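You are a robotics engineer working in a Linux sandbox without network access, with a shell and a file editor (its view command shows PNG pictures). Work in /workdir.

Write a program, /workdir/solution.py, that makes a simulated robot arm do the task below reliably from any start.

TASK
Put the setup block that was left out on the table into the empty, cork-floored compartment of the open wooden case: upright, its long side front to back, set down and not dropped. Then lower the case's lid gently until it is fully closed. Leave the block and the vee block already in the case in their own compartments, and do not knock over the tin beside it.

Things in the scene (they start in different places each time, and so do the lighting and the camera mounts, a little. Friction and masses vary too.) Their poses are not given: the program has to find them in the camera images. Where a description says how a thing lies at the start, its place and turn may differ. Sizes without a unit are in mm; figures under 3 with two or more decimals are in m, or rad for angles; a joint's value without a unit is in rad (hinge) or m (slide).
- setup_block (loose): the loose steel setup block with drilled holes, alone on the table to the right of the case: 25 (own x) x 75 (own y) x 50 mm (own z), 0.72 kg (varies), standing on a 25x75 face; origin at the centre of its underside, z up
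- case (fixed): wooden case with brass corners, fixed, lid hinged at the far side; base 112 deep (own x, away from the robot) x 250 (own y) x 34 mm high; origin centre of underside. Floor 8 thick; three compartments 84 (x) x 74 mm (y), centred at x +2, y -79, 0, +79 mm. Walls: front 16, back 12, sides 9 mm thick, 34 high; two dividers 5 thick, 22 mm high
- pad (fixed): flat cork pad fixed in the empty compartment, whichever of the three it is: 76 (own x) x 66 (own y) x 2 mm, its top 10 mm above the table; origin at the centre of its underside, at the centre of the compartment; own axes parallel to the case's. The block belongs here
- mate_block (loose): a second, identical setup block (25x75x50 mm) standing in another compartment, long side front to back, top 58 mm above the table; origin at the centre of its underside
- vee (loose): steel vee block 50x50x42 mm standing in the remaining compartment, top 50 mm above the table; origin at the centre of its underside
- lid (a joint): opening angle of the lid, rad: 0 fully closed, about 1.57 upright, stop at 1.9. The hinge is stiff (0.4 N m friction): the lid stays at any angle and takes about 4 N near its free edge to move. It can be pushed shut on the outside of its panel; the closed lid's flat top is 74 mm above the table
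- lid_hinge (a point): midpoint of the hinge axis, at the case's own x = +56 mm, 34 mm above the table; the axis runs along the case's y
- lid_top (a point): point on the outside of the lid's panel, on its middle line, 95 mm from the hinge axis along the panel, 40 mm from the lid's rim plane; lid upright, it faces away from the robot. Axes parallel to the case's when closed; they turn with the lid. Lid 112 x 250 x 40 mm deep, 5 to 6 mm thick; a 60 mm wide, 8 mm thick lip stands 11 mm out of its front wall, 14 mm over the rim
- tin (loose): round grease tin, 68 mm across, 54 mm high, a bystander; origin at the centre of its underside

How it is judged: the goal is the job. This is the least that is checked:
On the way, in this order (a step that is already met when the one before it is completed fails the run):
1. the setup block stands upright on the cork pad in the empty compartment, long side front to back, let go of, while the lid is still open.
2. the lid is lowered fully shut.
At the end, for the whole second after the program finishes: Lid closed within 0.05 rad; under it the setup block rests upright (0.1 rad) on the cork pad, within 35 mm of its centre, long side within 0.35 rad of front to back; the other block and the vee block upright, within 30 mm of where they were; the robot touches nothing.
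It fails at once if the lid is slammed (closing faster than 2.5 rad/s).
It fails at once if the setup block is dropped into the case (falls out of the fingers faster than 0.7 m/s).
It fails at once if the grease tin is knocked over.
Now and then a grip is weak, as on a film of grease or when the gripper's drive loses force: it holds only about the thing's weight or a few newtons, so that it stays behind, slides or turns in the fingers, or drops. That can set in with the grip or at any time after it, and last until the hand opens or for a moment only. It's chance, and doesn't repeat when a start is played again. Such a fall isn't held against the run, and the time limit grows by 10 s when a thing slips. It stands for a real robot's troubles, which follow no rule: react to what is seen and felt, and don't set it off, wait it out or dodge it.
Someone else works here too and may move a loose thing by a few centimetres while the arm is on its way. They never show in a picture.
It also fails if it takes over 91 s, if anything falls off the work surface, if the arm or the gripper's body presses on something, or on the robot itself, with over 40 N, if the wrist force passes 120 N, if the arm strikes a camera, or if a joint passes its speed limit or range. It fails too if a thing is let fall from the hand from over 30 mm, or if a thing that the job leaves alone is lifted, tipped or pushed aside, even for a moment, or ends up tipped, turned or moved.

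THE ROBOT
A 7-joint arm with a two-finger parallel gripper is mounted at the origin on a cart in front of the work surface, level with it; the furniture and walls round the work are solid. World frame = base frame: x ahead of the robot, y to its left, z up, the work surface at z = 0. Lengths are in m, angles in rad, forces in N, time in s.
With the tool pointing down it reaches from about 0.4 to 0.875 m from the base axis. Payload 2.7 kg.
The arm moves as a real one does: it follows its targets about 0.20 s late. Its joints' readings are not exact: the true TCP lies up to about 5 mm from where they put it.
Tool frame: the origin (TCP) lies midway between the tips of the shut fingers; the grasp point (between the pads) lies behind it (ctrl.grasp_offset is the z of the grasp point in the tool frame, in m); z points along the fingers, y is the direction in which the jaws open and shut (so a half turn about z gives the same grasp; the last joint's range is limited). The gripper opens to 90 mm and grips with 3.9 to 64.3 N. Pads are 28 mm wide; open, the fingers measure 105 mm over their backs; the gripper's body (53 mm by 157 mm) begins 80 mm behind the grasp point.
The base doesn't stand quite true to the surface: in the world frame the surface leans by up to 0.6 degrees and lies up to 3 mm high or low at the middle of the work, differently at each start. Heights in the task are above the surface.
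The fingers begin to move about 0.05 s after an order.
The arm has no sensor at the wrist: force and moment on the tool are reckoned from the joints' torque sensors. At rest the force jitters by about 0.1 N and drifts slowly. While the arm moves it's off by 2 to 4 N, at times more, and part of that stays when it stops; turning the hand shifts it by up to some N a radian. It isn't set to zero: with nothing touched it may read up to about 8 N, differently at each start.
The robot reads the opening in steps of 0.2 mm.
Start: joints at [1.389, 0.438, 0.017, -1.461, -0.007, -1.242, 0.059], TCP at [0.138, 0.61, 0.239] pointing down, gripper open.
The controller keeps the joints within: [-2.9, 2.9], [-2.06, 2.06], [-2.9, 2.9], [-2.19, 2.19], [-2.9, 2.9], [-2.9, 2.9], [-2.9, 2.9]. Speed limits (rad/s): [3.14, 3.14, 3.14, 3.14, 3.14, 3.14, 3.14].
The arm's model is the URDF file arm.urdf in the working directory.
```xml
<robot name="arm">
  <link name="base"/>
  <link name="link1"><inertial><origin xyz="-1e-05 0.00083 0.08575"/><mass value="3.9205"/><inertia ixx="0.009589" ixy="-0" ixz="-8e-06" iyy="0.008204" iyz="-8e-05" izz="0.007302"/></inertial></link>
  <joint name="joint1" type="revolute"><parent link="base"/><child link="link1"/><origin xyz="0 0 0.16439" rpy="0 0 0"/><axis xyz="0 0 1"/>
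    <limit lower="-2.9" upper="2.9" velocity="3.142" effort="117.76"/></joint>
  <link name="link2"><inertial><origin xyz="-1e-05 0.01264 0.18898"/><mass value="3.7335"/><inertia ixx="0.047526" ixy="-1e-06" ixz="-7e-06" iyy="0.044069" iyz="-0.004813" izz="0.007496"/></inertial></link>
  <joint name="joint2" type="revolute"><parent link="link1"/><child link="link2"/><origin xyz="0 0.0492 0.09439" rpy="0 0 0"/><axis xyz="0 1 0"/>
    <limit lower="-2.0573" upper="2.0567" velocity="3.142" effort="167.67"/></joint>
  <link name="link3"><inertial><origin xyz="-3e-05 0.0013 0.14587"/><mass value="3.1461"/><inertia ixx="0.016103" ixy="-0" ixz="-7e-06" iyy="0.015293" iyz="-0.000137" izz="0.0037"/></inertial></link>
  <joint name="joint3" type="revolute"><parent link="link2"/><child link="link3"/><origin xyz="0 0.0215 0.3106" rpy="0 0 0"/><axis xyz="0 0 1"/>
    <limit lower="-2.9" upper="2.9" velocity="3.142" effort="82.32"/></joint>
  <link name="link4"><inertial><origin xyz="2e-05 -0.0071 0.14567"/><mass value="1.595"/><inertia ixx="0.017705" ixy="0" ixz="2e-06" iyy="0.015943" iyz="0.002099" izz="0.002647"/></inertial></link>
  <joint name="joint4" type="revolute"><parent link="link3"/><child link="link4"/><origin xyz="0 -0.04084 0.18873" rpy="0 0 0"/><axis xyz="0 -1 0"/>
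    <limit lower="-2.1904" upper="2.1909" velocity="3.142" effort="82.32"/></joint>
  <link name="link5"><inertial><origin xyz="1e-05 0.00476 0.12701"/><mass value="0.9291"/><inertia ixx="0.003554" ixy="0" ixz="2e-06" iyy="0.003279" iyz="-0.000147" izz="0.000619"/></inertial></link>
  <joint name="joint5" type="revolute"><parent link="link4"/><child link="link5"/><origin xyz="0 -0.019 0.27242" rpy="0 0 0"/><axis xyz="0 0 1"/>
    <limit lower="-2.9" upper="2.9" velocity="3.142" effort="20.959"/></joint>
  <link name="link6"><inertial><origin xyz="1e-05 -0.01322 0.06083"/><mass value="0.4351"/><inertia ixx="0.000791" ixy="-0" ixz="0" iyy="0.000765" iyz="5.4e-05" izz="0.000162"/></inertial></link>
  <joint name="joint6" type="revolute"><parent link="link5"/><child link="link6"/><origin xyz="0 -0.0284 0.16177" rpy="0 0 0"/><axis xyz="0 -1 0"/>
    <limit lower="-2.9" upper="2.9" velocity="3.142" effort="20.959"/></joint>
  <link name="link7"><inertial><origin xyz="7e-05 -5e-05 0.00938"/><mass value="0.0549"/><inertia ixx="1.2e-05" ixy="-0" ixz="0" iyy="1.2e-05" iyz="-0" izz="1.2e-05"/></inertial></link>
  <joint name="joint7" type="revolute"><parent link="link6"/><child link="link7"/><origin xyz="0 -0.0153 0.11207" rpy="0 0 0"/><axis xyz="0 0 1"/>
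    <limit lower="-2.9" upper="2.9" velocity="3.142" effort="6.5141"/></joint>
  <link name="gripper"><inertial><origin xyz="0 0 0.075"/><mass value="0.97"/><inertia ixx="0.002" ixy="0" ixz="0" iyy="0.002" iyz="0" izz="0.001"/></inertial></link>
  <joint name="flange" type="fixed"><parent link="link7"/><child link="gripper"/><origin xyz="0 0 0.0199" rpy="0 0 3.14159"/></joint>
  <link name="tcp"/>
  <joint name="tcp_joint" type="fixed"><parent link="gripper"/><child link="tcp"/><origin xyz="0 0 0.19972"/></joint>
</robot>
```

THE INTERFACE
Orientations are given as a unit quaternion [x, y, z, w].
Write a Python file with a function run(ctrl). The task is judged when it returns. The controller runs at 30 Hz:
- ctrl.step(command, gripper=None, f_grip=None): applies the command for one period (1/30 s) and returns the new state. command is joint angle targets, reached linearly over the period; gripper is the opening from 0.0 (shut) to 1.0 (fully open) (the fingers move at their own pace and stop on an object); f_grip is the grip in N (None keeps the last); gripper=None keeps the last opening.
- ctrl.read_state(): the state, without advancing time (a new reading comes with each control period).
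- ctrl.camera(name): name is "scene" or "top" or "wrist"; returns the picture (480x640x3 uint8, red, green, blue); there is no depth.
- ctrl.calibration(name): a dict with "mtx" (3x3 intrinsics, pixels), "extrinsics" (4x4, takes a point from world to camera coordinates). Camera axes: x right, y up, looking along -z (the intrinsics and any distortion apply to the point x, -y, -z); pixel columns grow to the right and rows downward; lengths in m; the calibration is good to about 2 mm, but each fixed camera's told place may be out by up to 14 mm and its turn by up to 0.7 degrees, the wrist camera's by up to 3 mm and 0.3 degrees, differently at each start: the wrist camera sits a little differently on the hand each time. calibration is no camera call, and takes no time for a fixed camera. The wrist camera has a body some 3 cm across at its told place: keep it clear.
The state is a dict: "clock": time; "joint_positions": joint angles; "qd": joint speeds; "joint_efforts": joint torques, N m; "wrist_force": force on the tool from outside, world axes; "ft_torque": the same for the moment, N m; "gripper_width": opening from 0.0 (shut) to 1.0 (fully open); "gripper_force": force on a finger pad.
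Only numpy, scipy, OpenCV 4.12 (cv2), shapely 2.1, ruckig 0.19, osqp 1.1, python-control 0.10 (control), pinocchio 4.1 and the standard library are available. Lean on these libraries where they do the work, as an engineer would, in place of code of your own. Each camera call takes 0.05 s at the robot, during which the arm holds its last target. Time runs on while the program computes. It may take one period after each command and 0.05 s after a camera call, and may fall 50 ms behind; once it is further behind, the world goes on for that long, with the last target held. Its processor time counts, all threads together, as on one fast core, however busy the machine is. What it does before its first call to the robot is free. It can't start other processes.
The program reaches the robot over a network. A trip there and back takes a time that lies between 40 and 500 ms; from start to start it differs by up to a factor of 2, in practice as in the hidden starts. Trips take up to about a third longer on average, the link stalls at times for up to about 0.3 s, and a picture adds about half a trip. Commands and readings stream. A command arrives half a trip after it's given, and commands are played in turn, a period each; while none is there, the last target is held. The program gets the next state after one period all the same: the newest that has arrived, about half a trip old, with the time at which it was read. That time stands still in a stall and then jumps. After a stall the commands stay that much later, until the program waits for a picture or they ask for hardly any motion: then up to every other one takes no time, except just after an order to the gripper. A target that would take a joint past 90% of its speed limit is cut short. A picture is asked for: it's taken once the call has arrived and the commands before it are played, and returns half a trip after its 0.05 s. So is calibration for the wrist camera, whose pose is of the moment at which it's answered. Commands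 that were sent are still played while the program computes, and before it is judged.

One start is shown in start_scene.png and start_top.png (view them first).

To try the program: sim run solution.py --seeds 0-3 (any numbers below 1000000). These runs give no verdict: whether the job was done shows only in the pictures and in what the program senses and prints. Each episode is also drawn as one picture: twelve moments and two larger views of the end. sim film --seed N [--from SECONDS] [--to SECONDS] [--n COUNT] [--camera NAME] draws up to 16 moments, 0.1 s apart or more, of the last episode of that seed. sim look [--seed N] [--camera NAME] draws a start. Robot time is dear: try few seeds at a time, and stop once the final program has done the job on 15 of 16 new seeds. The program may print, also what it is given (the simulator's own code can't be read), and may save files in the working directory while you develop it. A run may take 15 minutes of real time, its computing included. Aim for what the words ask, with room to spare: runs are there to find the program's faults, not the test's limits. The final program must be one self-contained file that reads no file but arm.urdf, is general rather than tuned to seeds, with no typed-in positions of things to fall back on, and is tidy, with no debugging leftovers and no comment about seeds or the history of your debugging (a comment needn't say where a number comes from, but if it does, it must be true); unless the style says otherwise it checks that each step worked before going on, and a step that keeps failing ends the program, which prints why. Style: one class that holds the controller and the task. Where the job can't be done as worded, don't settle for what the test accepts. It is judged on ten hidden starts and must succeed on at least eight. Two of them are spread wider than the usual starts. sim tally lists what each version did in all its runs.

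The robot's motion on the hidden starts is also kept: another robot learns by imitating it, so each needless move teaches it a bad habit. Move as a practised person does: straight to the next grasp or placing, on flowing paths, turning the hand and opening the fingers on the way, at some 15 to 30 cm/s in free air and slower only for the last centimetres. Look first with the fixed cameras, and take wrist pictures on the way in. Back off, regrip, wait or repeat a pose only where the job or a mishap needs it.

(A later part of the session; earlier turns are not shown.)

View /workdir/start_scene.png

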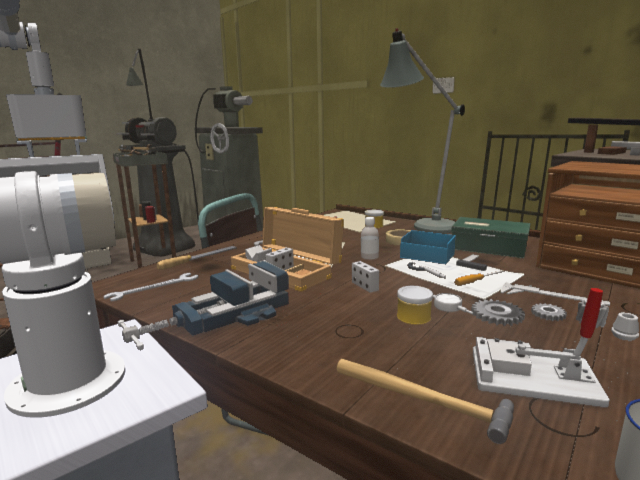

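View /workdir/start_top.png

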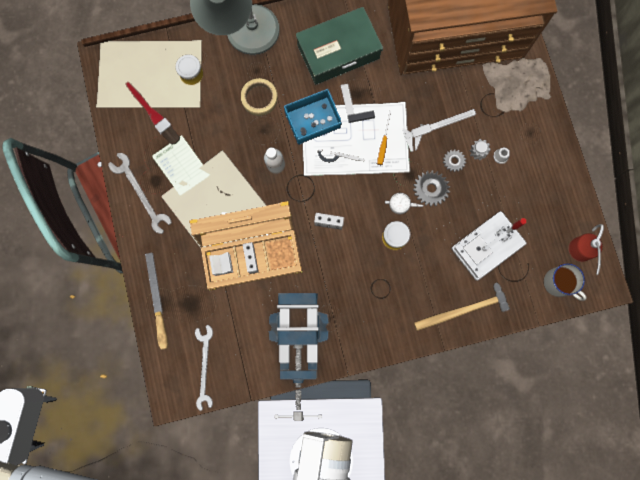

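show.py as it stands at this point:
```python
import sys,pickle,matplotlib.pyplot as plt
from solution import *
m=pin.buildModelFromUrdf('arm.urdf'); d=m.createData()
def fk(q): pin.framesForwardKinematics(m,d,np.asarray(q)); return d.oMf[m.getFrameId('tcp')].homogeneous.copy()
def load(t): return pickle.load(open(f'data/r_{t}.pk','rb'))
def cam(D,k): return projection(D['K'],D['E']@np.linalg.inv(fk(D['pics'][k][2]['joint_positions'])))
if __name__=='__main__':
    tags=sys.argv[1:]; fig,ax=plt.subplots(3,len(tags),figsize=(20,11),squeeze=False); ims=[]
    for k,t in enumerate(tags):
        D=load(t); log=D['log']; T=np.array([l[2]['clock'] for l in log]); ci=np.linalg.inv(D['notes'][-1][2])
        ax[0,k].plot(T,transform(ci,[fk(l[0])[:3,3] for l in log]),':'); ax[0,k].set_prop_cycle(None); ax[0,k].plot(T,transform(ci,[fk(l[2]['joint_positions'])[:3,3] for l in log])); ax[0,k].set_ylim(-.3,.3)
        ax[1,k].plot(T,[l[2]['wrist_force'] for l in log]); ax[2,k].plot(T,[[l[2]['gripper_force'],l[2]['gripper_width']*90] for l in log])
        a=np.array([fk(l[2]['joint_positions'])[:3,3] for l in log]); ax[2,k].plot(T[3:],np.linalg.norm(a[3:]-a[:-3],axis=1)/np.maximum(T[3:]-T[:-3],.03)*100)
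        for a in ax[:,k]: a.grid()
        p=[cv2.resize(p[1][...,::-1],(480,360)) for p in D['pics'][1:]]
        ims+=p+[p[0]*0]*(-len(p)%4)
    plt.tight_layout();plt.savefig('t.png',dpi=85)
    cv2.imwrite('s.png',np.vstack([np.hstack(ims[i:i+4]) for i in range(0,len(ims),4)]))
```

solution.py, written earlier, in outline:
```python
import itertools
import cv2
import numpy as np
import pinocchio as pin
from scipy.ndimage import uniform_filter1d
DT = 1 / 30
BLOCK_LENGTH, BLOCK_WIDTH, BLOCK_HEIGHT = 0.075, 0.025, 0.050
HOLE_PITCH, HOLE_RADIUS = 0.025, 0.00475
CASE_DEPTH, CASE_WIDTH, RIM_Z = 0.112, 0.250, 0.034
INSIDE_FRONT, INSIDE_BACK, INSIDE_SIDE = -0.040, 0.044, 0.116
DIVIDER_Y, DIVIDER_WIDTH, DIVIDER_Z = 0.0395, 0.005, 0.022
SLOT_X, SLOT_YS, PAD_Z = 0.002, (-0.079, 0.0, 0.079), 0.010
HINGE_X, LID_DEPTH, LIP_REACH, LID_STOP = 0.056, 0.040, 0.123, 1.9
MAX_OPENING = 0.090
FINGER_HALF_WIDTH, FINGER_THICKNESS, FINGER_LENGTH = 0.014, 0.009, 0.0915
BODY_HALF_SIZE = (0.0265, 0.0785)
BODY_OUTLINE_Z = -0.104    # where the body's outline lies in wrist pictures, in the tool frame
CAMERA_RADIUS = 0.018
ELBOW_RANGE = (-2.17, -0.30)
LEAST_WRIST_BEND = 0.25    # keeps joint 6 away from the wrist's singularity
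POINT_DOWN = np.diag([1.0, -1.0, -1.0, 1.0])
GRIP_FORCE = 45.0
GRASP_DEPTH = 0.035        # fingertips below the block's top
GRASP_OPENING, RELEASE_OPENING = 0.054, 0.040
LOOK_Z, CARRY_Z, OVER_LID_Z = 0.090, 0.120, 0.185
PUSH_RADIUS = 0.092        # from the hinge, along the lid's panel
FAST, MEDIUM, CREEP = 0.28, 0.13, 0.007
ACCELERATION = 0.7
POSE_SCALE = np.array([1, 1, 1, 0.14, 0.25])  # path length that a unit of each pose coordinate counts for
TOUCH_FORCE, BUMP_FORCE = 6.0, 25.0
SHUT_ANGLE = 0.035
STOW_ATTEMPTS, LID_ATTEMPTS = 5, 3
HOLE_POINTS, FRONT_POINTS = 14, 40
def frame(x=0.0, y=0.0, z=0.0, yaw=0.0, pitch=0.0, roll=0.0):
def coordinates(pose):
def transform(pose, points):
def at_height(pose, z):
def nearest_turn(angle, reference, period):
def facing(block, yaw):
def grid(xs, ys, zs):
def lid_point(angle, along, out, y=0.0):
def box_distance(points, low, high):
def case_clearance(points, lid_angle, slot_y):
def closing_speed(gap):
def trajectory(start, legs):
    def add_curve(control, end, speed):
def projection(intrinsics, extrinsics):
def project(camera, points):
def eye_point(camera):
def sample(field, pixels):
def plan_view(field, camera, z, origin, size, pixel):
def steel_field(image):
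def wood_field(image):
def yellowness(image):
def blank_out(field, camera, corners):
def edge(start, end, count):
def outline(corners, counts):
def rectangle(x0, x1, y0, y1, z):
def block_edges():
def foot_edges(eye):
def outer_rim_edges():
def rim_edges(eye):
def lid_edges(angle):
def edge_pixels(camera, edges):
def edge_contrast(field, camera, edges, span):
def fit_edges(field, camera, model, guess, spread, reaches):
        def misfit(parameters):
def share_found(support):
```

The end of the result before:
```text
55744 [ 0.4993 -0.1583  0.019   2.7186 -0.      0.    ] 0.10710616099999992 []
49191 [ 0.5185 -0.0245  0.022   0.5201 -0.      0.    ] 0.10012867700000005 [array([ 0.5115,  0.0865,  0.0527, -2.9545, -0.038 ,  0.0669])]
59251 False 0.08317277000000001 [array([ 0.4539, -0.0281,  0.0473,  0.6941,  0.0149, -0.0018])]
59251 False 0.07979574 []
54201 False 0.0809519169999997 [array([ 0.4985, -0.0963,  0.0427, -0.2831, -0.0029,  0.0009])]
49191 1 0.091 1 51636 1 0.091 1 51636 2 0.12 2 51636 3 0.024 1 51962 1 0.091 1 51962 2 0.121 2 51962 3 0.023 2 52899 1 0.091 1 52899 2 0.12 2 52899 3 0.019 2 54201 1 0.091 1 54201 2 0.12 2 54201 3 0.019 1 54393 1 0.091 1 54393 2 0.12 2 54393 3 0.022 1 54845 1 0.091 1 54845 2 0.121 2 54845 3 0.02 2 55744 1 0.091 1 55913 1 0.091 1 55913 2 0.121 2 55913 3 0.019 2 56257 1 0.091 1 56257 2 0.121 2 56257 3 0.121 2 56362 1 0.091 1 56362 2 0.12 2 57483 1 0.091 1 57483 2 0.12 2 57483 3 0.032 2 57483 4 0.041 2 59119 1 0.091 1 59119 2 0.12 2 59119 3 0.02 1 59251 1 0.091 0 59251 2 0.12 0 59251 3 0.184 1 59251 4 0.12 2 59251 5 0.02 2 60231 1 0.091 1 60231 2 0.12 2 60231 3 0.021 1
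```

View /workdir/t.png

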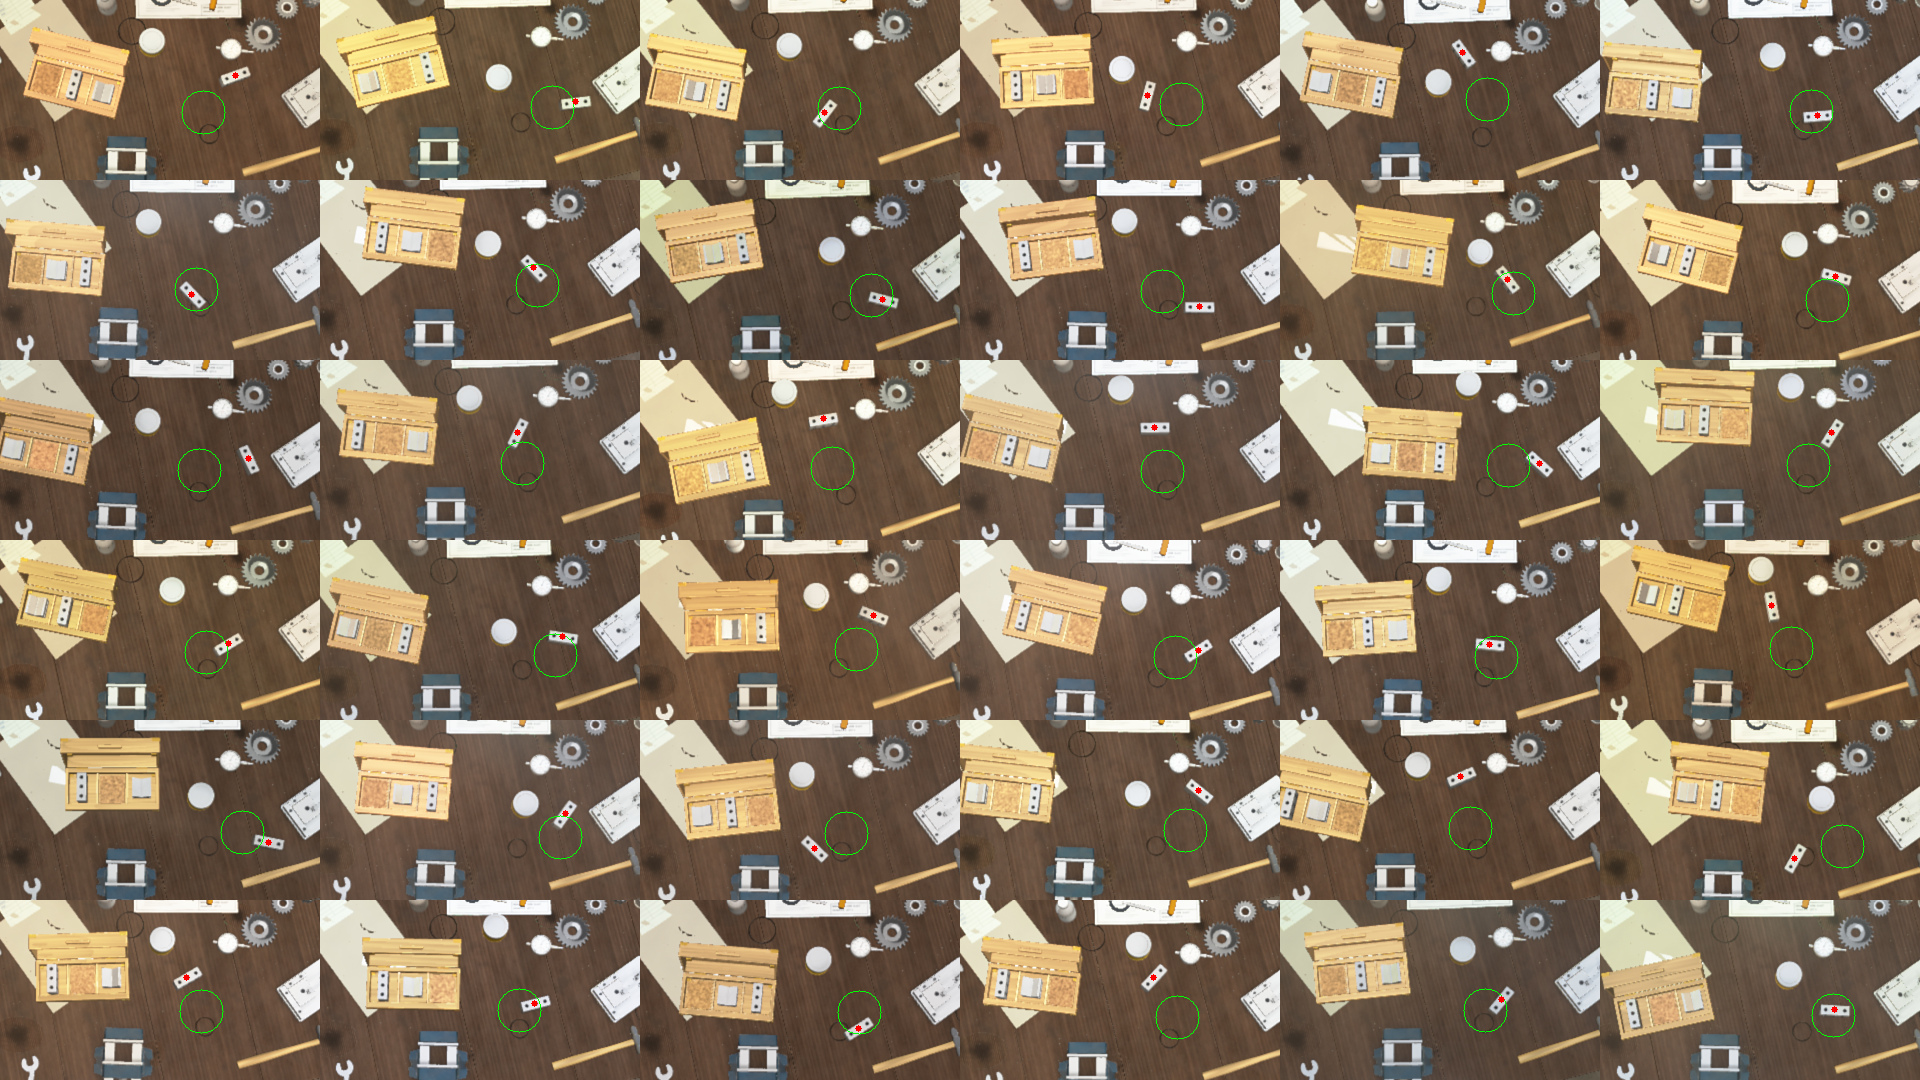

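```bash
cd /workdir; cat > t11.py <<'E'
from show import *
import solution as S
np.set_printoptions(precision=4,suppress=True,linewidth=260)
fe=S.fit_edges
def spy(*a):
    p,s=fe(*a); print('   ',np.array(a[3]),'->',p,''.join('.' if np.isnan(v) else str(int(v)) for v in s)); return p,s
S.fit_edges=spy
for t,k in ((59251,1),(55744,2)):
    D=load(t); c=cam(D,k); T=fk(D['pics'][k][2]['joint_positions']); f=steel_field(D['pics'][k][1]); f[400:]=np.nan
    print(len(find_blocks(f,c,T[:3,3],.3)))
    if k==1: print(f[240,245:320:2], f[195:225,275])
E
python t11.py
```

```text
    [ 0.4189 -0.2579  0.0517  1.5719 -0.0596  0.    ] -> [ 0.4192 -0.2581  0.0512  1.5748 -0.0524  0.0182] 110000000000000000001111110111111111111111111111111111111111111111111111111111111111100111111111
    [ 0.4184 -0.2597  0.0469 -1.5531 -0.      0.    ] -> [ 0.4189 -0.2588  0.0492 -1.563   0.0324 -0.0172] 111111111111111111111111111110000000000000000001111110111111111111111111111111111111111111111111
    [ 0.4188 -0.2847  0.0469  1.5885 -0.      0.    ] -> [ 0.4192 -0.2837  0.0488  1.5817 -0.021   0.0014] 000000111000000000000000000111111111111110000000000000000000000000001111111111111111111111111111
    [ 0.4183 -0.2343  0.048  -1.5626 -0.      0.    ] -> [ 0.4187 -0.234   0.0493 -1.5669  0.031  -0.0022] 000000111111111111110000000000000000000000000000000000100000000000001111111111111111111111111111
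0
[154. 154. 202. 255. 255. 255. 255. 255. 255. 255. 198. 169. 165. 165. 167. 168. 167. 167. 174. 253. 255. 255. 255. 255. 255. 255. 255. 240. 214. 166. 164. 164. 159. 156. 153. 154. 151. 150.] [142. 141. 140. 140. 137. 139. 142. 175. 184. 190. 196. 201. 206. 212. 216. 219. 224. 227. 229. 231. 233. 235. 250. 255. 255. 255. 255. 255. 255. 255.]
    [ 0.5046 -0.147   0.0224 -0.4135 -0.1198  0.    ] -> [ 0.5044 -0.147   0.0217 -0.4194 -0.0728 -0.0042] 000000000000000000001111111111111111111111111111111111111111111111111111111111111111111111111111
    [ 0.5055 -0.1471  0.0281  2.7232  0.1198  0.    ] -> [ 0.5045 -0.147   0.0225  2.7218  0.0806  0.0035] 111111111111111111111111111000000000000000000001111111111111111111111111111111111111111111111111
    [ 0.4945 -0.1695  0.0223 -0.4078 -0.1191  0.    ] -> [ 0.494  -0.1696  0.0195 -0.4175 -0.0441  0.0488] 111111111111111111111111111000000000000000000001111111111111111111111111111111111111111111111111
    [ 0.4944 -0.1696  0.0216  2.7257  0.0595  0.    ] -> [ 0.4939 -0.1696  0.0184  2.7218  0.0254 -0.0471] 000000000000000000001111111111111111111111111111111111111111111111111111111111111111111111111111
    [ 0.4715 -0.1595  0.0197  1.1383 -0.0586  0.    ] -> [ 0.4709 -0.1595  0.0176  1.1404 -0.0261 -0.0461] 000000000000000000001111111111111111111110000000000000010001000000001111111111111111111111111111
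    [ 0.5182 -0.1788  0.0327  1.1328 -0.2393  0.    ] -> [ 0.5174 -0.1793  0.0258  1.1374 -0.1932  0.0078] 000000111111111111111111111000000000000010000000000000000000000000001111111111111111111111111111
    [ 0.4812 -0.1367  0.018  -1.9905 -0.      0.    ] -> [ 0.4807 -0.1367  0.0154 -1.9953 -0.0003  0.0169] 000000111111111111111111111000000000000000000000000000000000000000001111111111111111111111111111
    [ 0.5265 -0.1572  0.0165 -1.9777 -0.1795  0.    ] -> [ 0.5265 -0.1573  0.0139 -1.9832 -0.1779 -0.0106] 000000000000000000001111111111111111111110000000000000000000000000001111111111111111111111111111
    [ 0.4841 -0.1373  0.0312 -0.4151 -0.1797  0.    ] -> [ 0.4827 -0.1372  0.0248 -0.415  -0.1273  0.0055] 000000100000000000000000000111111111111110000000000000000000000000001111111111111111111111111111
    [ 0.4698 -0.1597  0.013  -0.4382  0.1191  0.    ] -> [ 0.4699 -0.1596  0.0137 -0.4434  0.1403  0.004 ] 000000111111111111110000000000000000000000000000000001000110000000001111111111111111111111111111
0
```

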